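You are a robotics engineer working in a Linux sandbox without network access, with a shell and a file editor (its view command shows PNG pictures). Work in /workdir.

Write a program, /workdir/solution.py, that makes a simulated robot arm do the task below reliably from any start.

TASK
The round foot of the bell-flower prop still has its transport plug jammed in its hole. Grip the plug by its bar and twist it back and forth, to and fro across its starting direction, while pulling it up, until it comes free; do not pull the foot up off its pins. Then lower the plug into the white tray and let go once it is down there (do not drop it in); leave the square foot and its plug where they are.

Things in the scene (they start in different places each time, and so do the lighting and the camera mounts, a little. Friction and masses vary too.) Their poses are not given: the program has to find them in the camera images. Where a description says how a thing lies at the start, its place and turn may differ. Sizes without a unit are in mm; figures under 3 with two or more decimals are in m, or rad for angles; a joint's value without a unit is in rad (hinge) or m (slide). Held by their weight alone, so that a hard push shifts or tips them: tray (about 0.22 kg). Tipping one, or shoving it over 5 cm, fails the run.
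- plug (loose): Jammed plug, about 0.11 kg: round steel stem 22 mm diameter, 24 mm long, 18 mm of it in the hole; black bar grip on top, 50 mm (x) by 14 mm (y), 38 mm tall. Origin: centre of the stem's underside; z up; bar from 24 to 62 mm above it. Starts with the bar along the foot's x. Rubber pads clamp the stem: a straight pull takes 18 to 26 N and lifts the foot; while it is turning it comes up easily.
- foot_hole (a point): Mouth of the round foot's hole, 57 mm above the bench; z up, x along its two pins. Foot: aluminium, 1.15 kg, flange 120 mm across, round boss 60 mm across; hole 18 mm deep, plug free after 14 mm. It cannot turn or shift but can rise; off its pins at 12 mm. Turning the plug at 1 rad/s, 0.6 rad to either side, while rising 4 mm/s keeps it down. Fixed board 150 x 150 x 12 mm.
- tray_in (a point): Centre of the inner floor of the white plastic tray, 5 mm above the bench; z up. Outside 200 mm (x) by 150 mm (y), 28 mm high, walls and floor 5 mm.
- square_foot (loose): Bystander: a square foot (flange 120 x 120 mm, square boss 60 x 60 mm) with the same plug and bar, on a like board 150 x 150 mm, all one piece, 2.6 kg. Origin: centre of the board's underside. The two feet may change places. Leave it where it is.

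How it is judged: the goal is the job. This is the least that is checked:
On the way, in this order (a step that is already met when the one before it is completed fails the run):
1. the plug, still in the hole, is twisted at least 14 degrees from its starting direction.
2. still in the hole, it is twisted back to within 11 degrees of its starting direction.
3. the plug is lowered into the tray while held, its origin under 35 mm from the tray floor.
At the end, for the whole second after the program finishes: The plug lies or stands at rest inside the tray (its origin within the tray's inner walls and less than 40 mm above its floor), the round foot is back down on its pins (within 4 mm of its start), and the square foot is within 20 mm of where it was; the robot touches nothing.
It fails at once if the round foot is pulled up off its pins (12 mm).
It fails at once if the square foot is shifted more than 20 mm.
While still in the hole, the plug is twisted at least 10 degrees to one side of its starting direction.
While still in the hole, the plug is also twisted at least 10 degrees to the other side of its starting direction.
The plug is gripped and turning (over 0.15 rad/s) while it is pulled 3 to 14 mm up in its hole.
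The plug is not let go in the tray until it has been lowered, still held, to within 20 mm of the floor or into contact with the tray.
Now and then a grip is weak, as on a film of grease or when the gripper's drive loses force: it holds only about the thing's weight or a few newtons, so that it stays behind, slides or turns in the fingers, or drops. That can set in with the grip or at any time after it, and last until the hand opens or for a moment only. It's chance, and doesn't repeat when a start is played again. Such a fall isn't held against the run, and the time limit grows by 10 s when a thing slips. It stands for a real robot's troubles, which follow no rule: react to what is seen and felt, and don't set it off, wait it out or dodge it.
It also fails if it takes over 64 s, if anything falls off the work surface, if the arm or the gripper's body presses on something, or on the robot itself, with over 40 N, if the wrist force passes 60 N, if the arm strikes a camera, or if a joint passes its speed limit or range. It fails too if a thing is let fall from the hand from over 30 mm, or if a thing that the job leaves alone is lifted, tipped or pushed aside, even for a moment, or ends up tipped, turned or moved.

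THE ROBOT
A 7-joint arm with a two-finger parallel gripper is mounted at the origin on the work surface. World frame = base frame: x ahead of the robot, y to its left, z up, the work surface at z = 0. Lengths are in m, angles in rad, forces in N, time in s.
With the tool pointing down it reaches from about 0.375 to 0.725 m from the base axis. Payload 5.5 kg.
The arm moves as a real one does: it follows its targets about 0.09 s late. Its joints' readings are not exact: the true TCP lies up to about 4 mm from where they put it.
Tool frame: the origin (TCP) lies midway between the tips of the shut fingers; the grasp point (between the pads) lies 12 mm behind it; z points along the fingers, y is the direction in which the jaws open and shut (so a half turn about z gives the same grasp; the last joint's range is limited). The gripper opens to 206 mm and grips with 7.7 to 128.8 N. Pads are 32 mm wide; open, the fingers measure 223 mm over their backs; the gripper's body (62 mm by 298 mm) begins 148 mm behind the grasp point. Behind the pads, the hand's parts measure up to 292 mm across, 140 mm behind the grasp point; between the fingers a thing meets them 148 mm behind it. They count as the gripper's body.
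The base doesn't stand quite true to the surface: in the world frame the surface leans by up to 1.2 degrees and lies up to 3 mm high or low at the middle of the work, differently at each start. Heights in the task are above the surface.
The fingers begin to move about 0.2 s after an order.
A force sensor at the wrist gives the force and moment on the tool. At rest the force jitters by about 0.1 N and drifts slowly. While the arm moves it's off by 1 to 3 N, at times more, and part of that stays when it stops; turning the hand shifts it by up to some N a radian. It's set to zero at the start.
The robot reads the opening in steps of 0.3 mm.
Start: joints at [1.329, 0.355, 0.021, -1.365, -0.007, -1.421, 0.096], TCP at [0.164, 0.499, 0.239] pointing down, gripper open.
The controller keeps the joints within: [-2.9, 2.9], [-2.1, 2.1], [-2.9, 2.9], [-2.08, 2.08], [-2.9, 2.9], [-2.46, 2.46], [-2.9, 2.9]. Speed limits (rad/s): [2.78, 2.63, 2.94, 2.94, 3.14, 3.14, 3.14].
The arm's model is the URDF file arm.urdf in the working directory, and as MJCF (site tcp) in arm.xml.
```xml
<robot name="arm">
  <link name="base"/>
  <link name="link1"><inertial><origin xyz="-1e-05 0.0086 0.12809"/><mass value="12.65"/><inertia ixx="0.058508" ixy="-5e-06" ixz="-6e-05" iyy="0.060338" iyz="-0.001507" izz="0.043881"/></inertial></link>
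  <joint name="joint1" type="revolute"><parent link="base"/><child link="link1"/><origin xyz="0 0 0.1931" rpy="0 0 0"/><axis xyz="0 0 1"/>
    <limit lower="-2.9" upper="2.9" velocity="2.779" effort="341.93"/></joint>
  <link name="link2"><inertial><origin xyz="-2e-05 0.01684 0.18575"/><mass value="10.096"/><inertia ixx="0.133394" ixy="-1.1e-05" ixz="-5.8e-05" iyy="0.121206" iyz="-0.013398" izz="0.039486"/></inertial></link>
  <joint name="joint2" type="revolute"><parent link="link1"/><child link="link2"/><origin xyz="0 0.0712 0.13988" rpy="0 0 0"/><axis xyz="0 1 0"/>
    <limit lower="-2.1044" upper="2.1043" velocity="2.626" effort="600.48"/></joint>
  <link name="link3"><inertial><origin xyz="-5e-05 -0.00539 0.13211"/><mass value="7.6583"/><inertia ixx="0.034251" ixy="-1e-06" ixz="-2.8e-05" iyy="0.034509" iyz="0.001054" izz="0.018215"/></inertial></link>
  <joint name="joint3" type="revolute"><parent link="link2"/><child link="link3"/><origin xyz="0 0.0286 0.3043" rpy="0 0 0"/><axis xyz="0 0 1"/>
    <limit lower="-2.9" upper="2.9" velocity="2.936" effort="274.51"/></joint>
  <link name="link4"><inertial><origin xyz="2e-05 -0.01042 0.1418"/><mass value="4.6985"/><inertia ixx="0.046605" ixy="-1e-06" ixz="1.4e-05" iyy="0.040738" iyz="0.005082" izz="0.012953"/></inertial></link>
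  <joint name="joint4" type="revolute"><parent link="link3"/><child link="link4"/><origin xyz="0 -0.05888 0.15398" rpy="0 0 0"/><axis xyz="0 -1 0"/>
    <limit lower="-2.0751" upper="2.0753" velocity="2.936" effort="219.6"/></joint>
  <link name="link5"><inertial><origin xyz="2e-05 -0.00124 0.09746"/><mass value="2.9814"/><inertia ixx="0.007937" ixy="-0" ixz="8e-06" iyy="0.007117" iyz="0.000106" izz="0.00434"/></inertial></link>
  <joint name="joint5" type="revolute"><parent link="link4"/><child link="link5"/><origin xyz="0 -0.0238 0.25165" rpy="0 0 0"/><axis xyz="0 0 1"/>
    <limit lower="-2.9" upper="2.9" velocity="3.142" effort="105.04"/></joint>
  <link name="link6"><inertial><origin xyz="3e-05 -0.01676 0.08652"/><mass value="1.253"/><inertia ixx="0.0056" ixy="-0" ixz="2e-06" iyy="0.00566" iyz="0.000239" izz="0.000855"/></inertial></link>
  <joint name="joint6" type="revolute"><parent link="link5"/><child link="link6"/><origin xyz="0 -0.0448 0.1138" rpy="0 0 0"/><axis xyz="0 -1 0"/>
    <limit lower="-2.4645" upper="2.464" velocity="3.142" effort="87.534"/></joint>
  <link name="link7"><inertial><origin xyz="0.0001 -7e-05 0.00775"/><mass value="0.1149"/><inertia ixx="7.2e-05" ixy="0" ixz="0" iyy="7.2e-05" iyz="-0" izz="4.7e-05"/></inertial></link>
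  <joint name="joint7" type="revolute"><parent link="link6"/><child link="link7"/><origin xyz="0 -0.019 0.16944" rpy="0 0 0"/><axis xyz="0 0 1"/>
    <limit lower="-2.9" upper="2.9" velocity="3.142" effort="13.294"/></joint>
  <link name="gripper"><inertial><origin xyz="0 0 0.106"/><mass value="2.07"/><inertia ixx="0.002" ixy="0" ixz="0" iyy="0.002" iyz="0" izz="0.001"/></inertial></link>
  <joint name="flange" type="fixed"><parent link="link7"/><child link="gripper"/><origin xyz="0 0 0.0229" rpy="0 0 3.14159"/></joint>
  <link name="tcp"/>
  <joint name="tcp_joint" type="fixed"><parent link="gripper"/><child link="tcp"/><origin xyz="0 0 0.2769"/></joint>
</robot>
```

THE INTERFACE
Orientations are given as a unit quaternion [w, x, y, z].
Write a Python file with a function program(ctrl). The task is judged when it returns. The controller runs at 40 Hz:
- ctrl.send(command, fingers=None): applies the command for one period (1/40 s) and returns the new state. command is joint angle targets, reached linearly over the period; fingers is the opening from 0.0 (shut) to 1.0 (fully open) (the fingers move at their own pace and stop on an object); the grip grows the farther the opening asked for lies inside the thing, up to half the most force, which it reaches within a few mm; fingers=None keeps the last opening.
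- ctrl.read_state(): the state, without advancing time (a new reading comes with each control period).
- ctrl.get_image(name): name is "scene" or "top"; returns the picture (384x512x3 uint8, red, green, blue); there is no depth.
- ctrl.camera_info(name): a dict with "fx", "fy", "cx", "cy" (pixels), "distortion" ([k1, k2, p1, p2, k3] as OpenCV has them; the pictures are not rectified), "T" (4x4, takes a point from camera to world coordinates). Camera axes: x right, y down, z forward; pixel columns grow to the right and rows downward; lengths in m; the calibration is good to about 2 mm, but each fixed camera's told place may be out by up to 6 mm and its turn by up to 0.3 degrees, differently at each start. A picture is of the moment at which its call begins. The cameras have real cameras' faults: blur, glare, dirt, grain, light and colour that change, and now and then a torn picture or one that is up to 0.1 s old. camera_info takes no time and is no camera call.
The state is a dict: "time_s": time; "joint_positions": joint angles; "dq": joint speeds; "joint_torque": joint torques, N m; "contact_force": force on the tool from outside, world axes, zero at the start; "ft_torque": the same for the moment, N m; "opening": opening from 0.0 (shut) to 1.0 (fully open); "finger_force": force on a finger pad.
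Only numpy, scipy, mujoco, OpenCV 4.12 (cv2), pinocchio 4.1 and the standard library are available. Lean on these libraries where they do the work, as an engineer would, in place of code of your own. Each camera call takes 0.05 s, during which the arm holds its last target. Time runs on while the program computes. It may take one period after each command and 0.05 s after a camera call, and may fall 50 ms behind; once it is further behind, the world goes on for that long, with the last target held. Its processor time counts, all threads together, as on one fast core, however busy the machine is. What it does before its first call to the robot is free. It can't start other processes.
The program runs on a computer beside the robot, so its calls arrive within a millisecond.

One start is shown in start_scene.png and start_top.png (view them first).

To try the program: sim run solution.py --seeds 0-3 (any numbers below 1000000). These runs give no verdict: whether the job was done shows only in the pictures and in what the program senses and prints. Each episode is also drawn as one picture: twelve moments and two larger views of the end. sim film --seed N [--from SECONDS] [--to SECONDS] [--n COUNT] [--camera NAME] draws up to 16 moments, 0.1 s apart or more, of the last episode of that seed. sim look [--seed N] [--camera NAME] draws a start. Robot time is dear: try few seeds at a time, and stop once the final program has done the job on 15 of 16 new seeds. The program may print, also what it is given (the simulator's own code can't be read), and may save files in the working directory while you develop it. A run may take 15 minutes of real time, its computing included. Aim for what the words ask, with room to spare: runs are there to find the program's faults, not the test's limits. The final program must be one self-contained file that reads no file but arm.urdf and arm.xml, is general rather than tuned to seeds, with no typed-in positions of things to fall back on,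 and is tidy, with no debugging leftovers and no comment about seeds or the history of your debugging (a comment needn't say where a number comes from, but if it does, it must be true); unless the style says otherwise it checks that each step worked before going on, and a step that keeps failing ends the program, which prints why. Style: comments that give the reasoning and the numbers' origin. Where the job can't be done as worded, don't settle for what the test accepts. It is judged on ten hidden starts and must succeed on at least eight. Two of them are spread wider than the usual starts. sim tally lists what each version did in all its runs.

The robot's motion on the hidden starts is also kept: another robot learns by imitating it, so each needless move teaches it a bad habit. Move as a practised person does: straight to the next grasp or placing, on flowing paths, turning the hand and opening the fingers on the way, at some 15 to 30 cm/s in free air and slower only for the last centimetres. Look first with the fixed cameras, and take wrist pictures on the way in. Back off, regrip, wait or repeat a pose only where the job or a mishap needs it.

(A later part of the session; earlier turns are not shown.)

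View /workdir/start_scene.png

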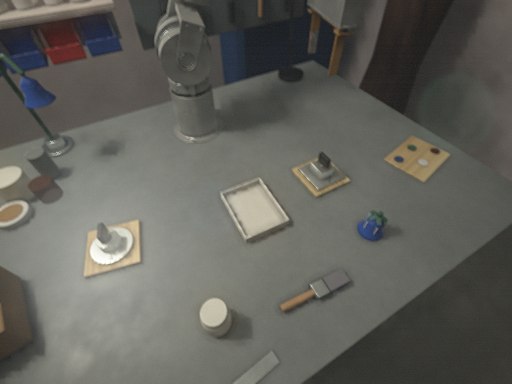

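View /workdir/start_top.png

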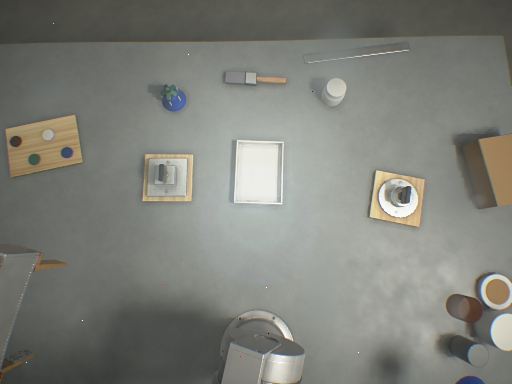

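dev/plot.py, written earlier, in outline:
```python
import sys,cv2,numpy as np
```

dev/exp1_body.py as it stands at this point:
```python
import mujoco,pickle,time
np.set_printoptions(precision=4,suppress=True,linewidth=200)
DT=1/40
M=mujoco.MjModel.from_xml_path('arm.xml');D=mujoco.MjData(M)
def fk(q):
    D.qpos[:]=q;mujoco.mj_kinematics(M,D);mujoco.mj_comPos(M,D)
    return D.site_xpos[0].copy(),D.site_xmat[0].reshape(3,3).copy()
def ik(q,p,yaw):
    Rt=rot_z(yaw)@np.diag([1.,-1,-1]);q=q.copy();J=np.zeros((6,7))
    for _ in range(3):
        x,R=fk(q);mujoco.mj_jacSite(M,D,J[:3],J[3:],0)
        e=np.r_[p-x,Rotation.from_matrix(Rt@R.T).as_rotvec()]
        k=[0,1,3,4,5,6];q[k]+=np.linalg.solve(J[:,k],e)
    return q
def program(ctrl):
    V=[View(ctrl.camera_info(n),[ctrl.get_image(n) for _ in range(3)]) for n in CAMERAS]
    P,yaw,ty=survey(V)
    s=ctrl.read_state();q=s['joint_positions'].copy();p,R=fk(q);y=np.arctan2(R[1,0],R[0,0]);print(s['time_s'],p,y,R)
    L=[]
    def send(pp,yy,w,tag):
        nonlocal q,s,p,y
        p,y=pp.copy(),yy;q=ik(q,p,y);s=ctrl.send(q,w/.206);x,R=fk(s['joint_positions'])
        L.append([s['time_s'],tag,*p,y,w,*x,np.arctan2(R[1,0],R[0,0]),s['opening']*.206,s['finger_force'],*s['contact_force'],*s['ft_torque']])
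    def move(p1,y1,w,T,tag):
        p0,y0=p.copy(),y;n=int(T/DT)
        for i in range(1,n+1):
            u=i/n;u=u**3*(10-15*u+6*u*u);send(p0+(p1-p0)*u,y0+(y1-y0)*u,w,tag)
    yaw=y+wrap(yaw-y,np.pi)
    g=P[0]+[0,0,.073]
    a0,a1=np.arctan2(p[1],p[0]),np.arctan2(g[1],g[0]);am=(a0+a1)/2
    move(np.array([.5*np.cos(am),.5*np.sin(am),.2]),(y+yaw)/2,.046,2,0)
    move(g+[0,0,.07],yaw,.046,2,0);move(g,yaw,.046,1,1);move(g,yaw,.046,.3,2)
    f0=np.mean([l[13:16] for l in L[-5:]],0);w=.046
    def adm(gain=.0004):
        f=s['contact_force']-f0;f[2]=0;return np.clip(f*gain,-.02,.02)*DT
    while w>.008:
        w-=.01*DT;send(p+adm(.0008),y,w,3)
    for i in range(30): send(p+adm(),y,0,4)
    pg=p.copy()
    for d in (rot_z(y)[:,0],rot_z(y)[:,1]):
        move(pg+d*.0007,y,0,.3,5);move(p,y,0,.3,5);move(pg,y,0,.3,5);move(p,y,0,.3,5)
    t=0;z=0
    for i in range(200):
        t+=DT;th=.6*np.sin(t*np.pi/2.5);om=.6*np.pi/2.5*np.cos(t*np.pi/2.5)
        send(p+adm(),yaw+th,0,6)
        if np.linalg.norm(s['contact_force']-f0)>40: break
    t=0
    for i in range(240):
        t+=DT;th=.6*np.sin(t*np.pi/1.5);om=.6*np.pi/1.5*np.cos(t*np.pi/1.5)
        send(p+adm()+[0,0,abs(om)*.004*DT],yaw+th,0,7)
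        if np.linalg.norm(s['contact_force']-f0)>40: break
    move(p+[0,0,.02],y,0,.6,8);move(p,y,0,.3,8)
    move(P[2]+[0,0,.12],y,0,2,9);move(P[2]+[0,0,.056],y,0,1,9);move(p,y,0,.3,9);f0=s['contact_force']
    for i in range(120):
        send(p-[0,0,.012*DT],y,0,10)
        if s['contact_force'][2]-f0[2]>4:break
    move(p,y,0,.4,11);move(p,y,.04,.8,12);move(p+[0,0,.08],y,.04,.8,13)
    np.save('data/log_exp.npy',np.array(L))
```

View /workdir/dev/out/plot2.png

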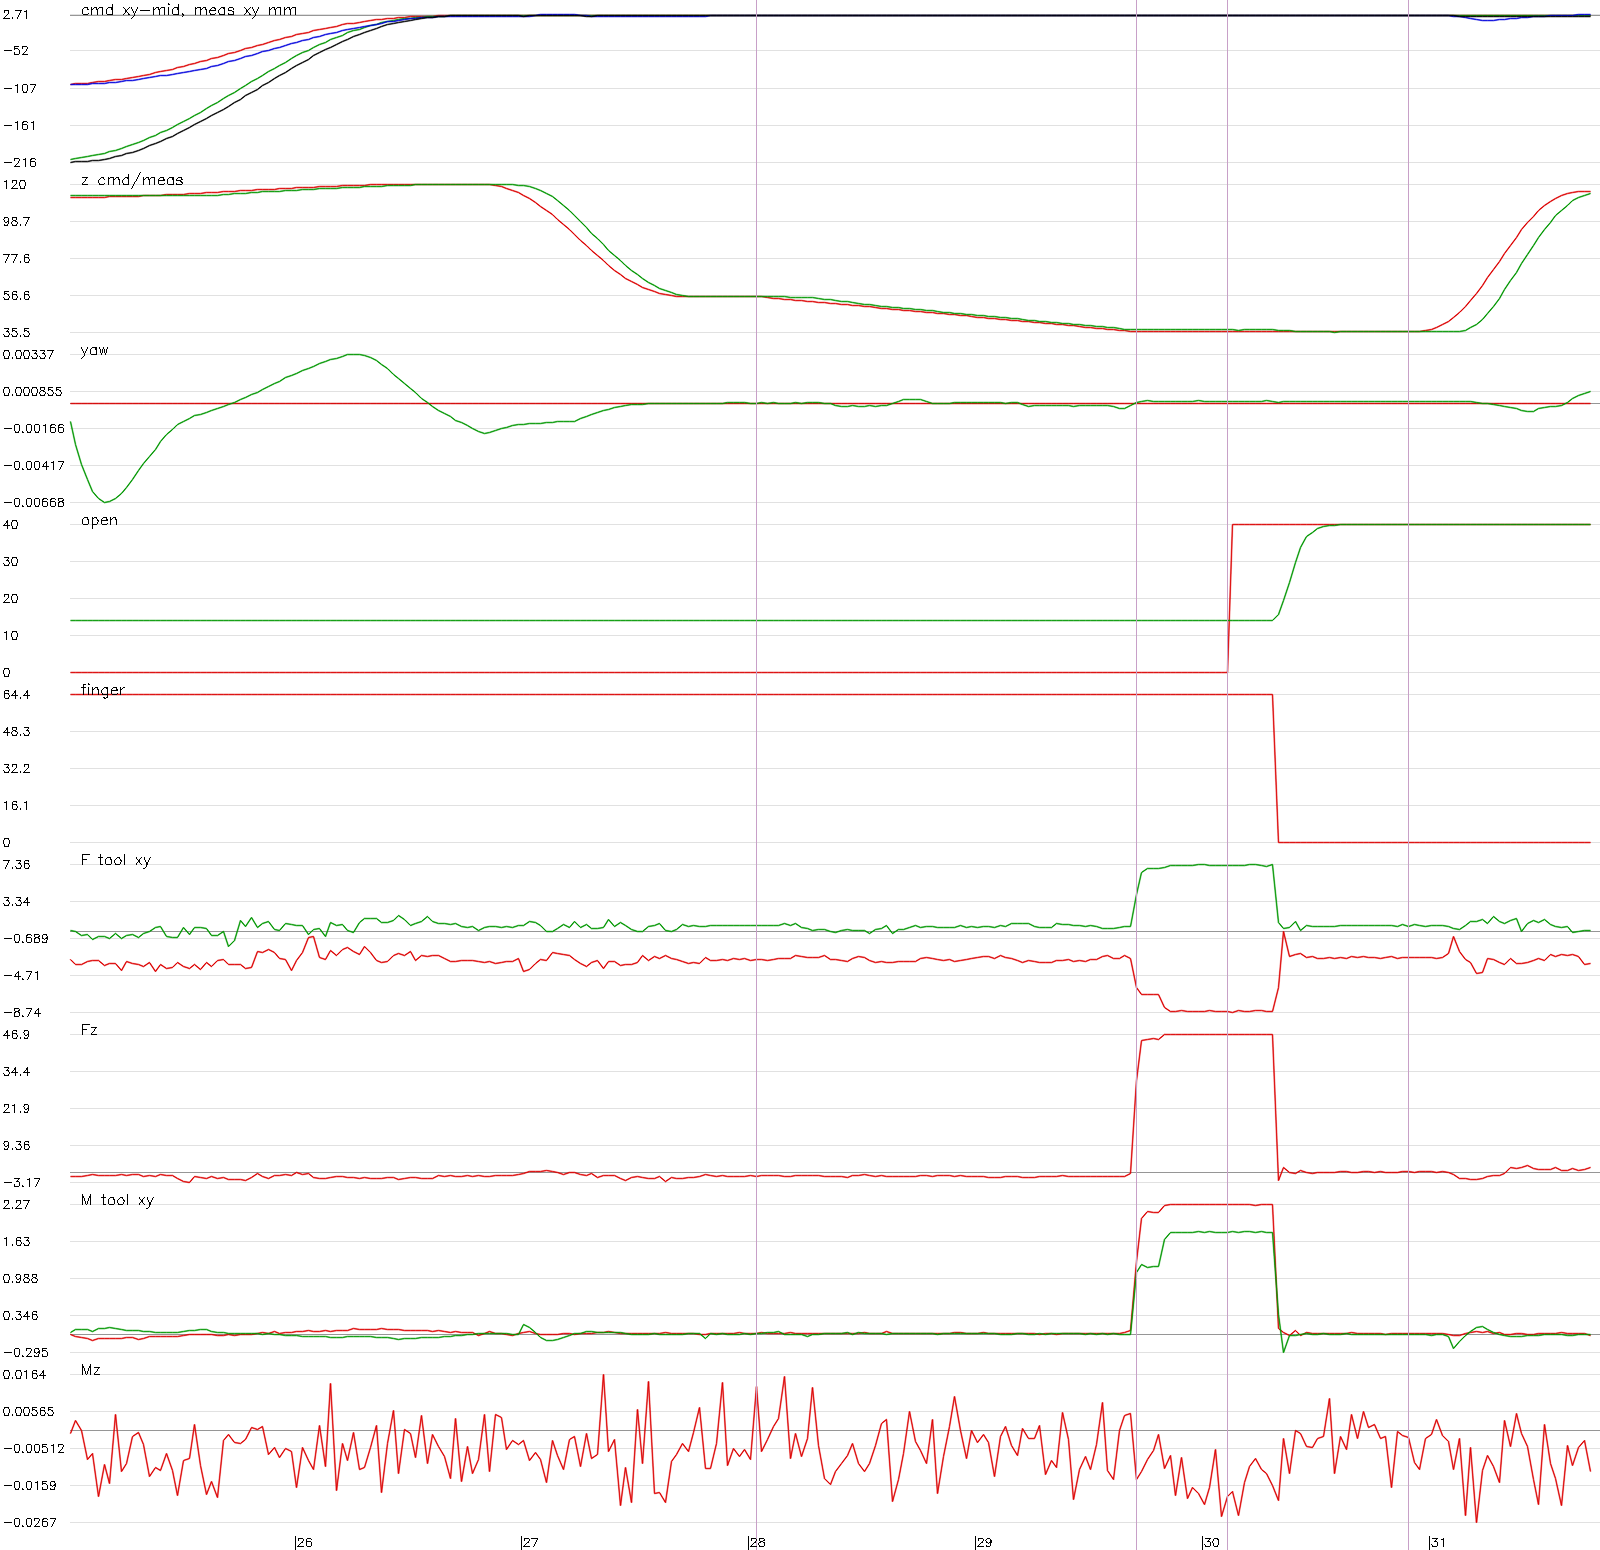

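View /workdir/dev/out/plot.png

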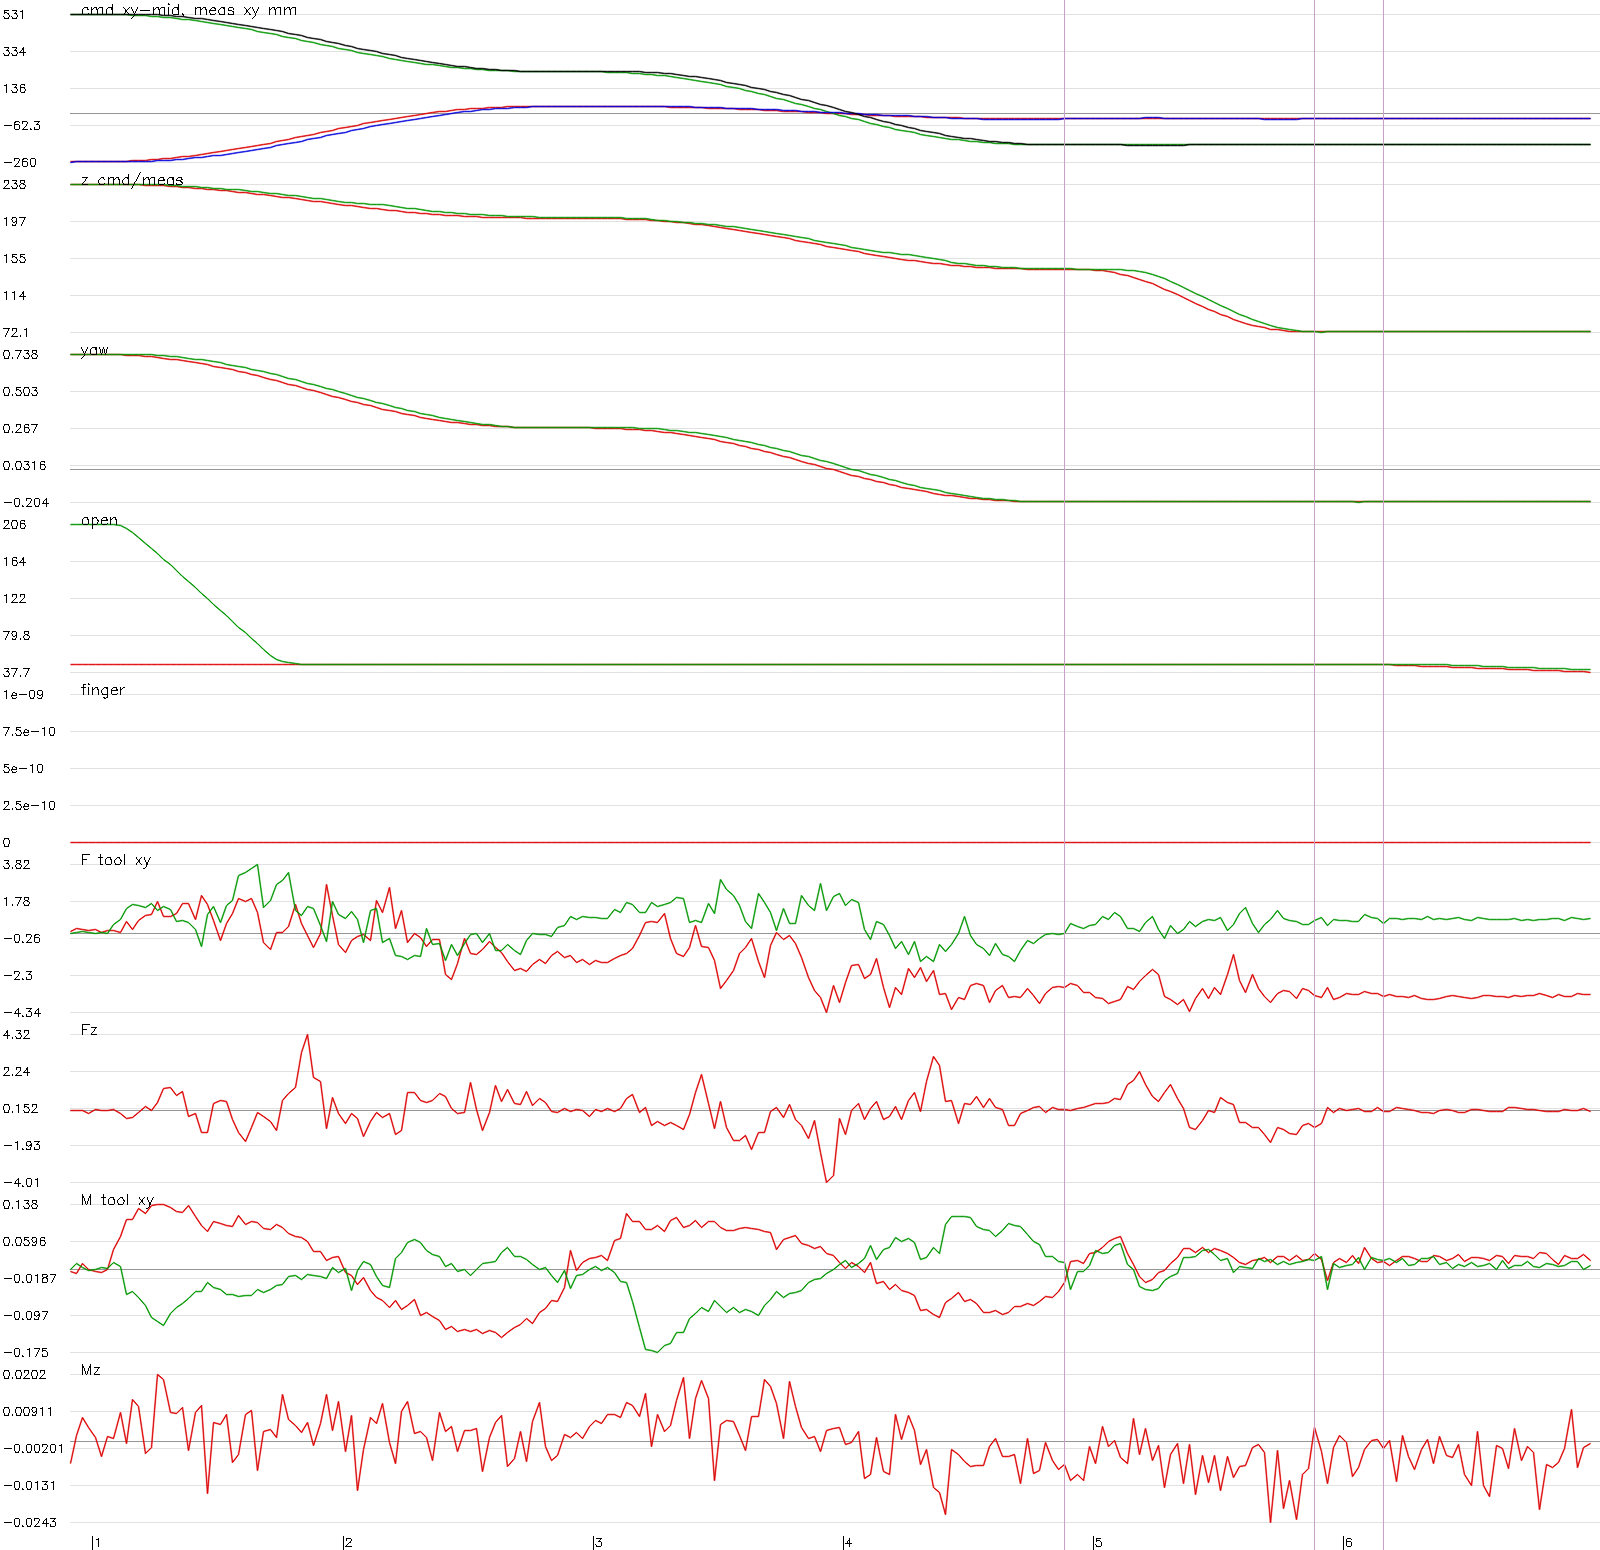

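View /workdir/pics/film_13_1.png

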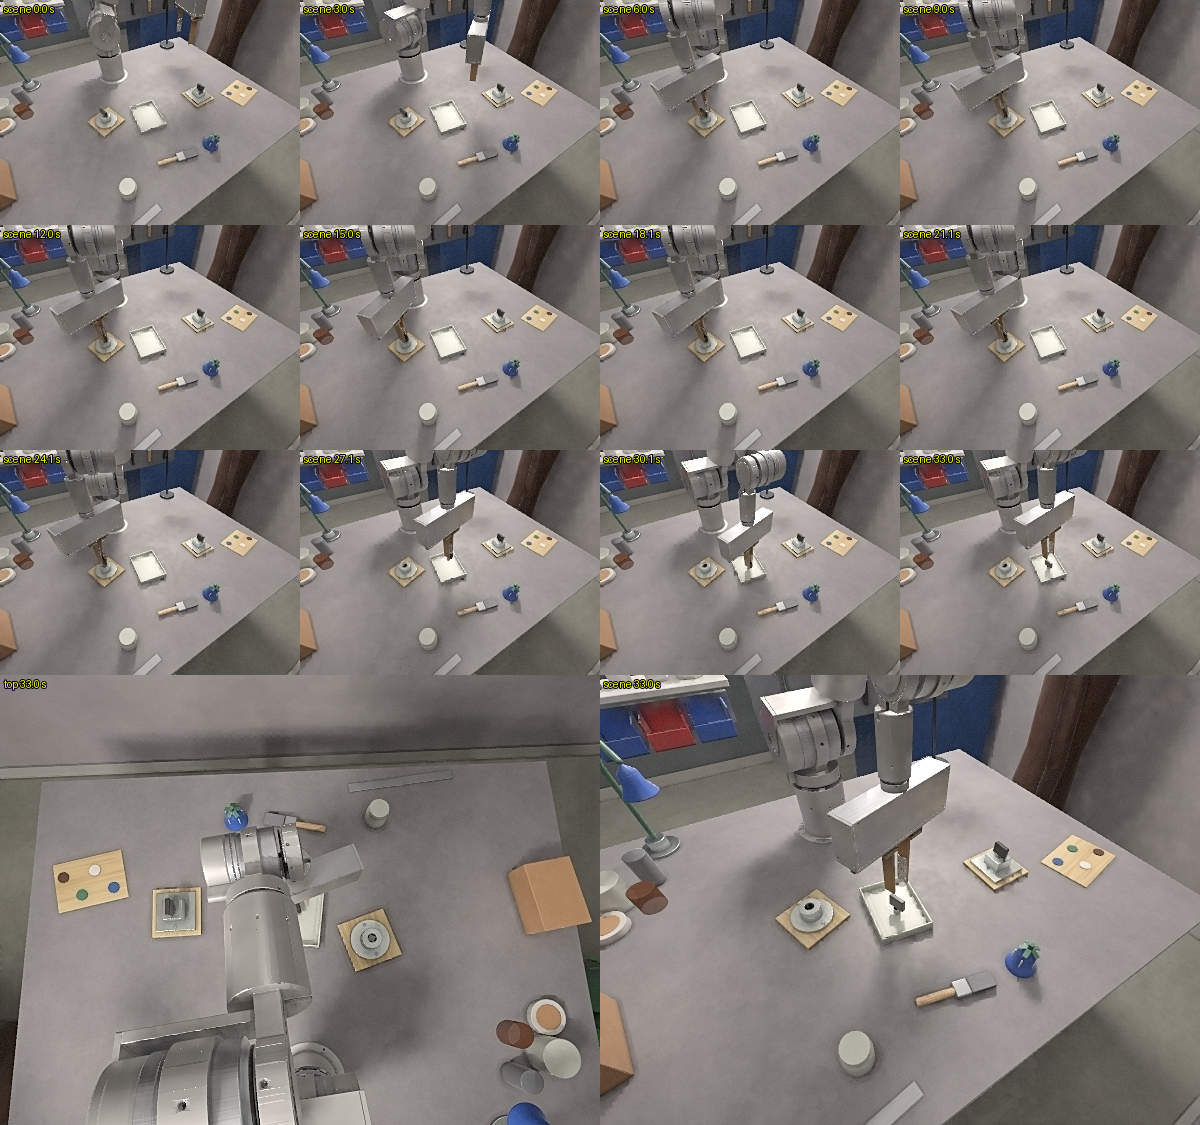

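```bash
cd /workdir; python3 - <<'E'
import numpy as np
np.set_printoptions(precision=3,suppress=True,linewidth=200)
L=np.load('data/log_exp.npy');m=(L[:,0]>9.2)&(L[:,0]<9.9)
print(np.c_[L[m,0],L[m][:,[6,11]]*1e3,L[m,12]])
s=open('dev/exp1_body.py').read()
s=s.replace("*s['ft_torque']])","*s['ft_torque'],*q,*s['joint_positions'],*s['joint_torque'],*s['dq']])")
a=s.index("    move(g+[0,0,.07]");b=s.index("    move(p+[0,0,.02]")
s=s[:a]+'''    move(g+[0,0,.07],yaw,.03,2,0);pg=p.copy()
    for d in np.eye(3):
        for sg,n in ((1,24),(-1,48),(1,24)):
            for i in range(n): send(p+sg*d*.006*DT,y,.03,20)
    move(g+[-.0005,-.001,0],yaw,.024,1,1);move(p,yaw,.024,.3,2)
    f0=np.mean([l[13:16] for l in L[-5:]],0);w=.024
    def adm(gain=.0004):
        f=s['contact_force']-f0;f[2]=0;return np.clip(f*gain,-.02,.02)*DT
    while w>.0136:
        w-=.008*DT;send(p,y,w,3)
    for w in (.0135,.0):
        move(p,y,w,.4,4)
        for d in (rot_z(y)[:,0],rot_z(y)[:,1]):
            for sg in (1,-1):
                for i in range(80):
                    send(p+sg*d*.004*DT,y,w,5)
                    if (s['contact_force']-f0)@d*sg<-14:break
            for i in range(80):
                send(p+d*.004*DT,y,w,5)
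                if (s['contact_force']-f0)@d<3:break
    t=0
    for i in range(200):
        t+=DT;th=.55*np.arcsin(.97*np.sin(t*np.pi))/np.arcsin(.97)
        send(p+adm()+[0,0,.004*DT],yaw+th,0,7)
        if np.linalg.norm(s['contact_force']-f0)>40: break
'''+s[b:]
a=s.index("    for i in range(120):")
s=s[:a]+'''    for w in (.013,.0134,.0137): move(p,y,w,.4,9)
    for i in range(120):
        send(p-[0,0,.010*DT],y,w,10)
        if s['contact_force'][2]-f0[2]>4:break
    for i in range(12):
        if s['contact_force'][2]>35:break
        send(p-[0,0,.010*DT],y,w,10)
    move(p,y,w,.2,11);move(p,y,.04,.5,12);move(p+[0,0,.08],y,.04,.8,13)
    np.save('data/log_exp2.npy',np.array(L))
'''
open('dev/exp2.py','w').write(open('dev/vis.py').read()+s)
E
sim run dev/exp2.py --seeds 1; python3 dev/plot.py data/log_exp2.npy 5 29
```

View /workdir/dev/out/plot.png

```text
[[ 9.217 15.5   17.957  0.   ]
 [ 9.242 15.25  17.647  0.054]
 [ 9.267 15.    17.338  0.464]
 [ 9.292 14.75  17.028  0.809]
 [ 9.317 14.5   17.028  1.184]
 [ 9.342 14.25  16.718  1.429]
 [ 9.367 14.    16.409  1.559]
 [ 9.392 13.75  16.099  1.829]
 [ 9.417 13.5   15.79   1.983]
 [ 9.442 13.25  15.79   2.17 ]
 [ 9.467 13.    15.48   2.6  ]
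 [ 9.492 12.75  15.17   3.018]
 [ 9.517 12.5   14.861  3.132]
 [ 9.542 12.25  14.551  2.461]
 [ 9.567 12.    14.551  2.091]
 [ 9.592 11.75  14.242  4.746]
 [ 9.617 11.5   13.932 14.569]
 [ 9.642 11.25  13.932 26.369]
 [ 9.667 11.    13.932 36.621]
 [ 9.692 10.75  13.932 46.18 ]
 [ 9.717 10.5   13.932 55.479]
 [ 9.742 10.25  13.932 64.32 ]
 [ 9.767 10.    13.932 64.31 ]
 [ 9.792  9.75  13.932 64.308]
 [ 9.817  9.5   13.932 64.307]
 [ 9.842  9.25  13.932 64.311]
 [ 9.867  9.    13.932 64.32 ]
 [ 9.892  8.75  13.932 64.33 ]]
seed 1: ran (48.0 s, 0.53 s of it while the program computed)
  peaks (forces smoothed over 0.04 s; joint_speed as a share of its limit): {'wrist_N': 44.64, 'joint_speed': 0.4}
  printed:
    fuse [array([ 0.3946, -0.2009, -0.0004]), array([ 0.5055,  0.3896, -0.0004]), array([ 0.4983,  0.0131, -0.0003])] [-0.0004  0.0019 -0.0004] 4.999684250566622 [array([ 0.3927, -0.1958,  0.3137]), array([ 0.3965, -0.205 ,  0.3132])]
    0.825 [0.1635 0.499  0.2384] 1.2540488538147652 [[ 0.3115  0.9503 -0.0002]
     [ 0.9503 -0.3115 -0.    ]
     [-0.0001 -0.0002 -1.    ]]
seed 1 drawn, picture: /workdir/pics/film_14_1.png
1 run
```

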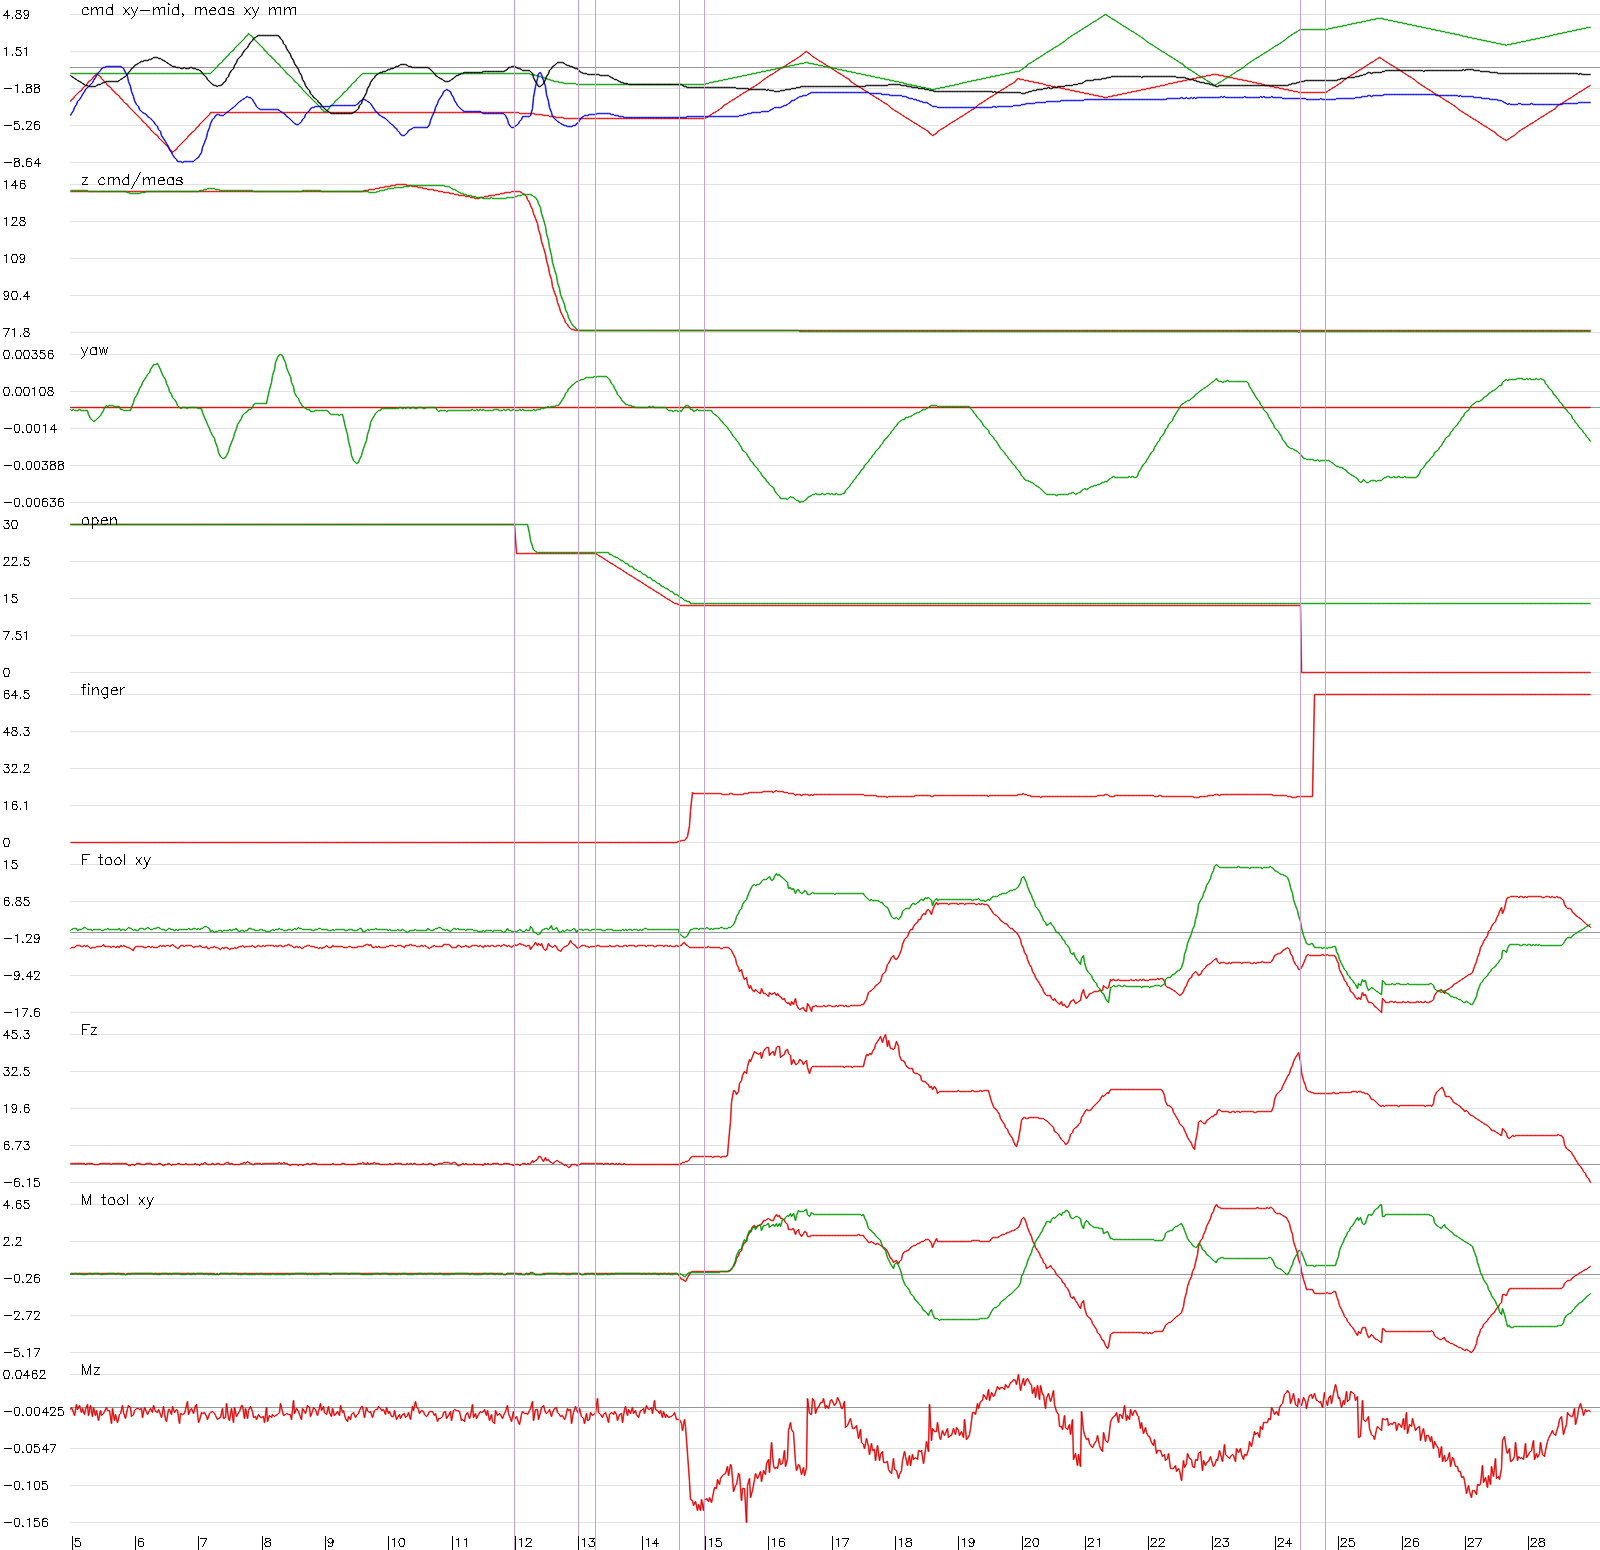

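```bash
cd /workdir; python3 dev/plot.py data/log_exp2.npy 33 48; python3 - <<'E'
import sys; sys.path.insert(0,'dev')
from plot import *
L=np.load('data/log_exp2.npy');L=L[(L[:,0]>4.5)&(L[:,0]<14)]
P=[]
for j in (0,1,3,4,5):
    P+= [(f'j{j+1} cmd/meas mrad',(L[:,[19+j,26+j]]-L[40,19+j]).clip(-.02,.02)*1e3),('torque',L[:,33+j])]
plot(L[:,0],P,L[:,1],'dev/out/plot2.png',H=140)
E
```

View /workdir/dev/out/plot.png

View /workdir/dev/out/plot2.png

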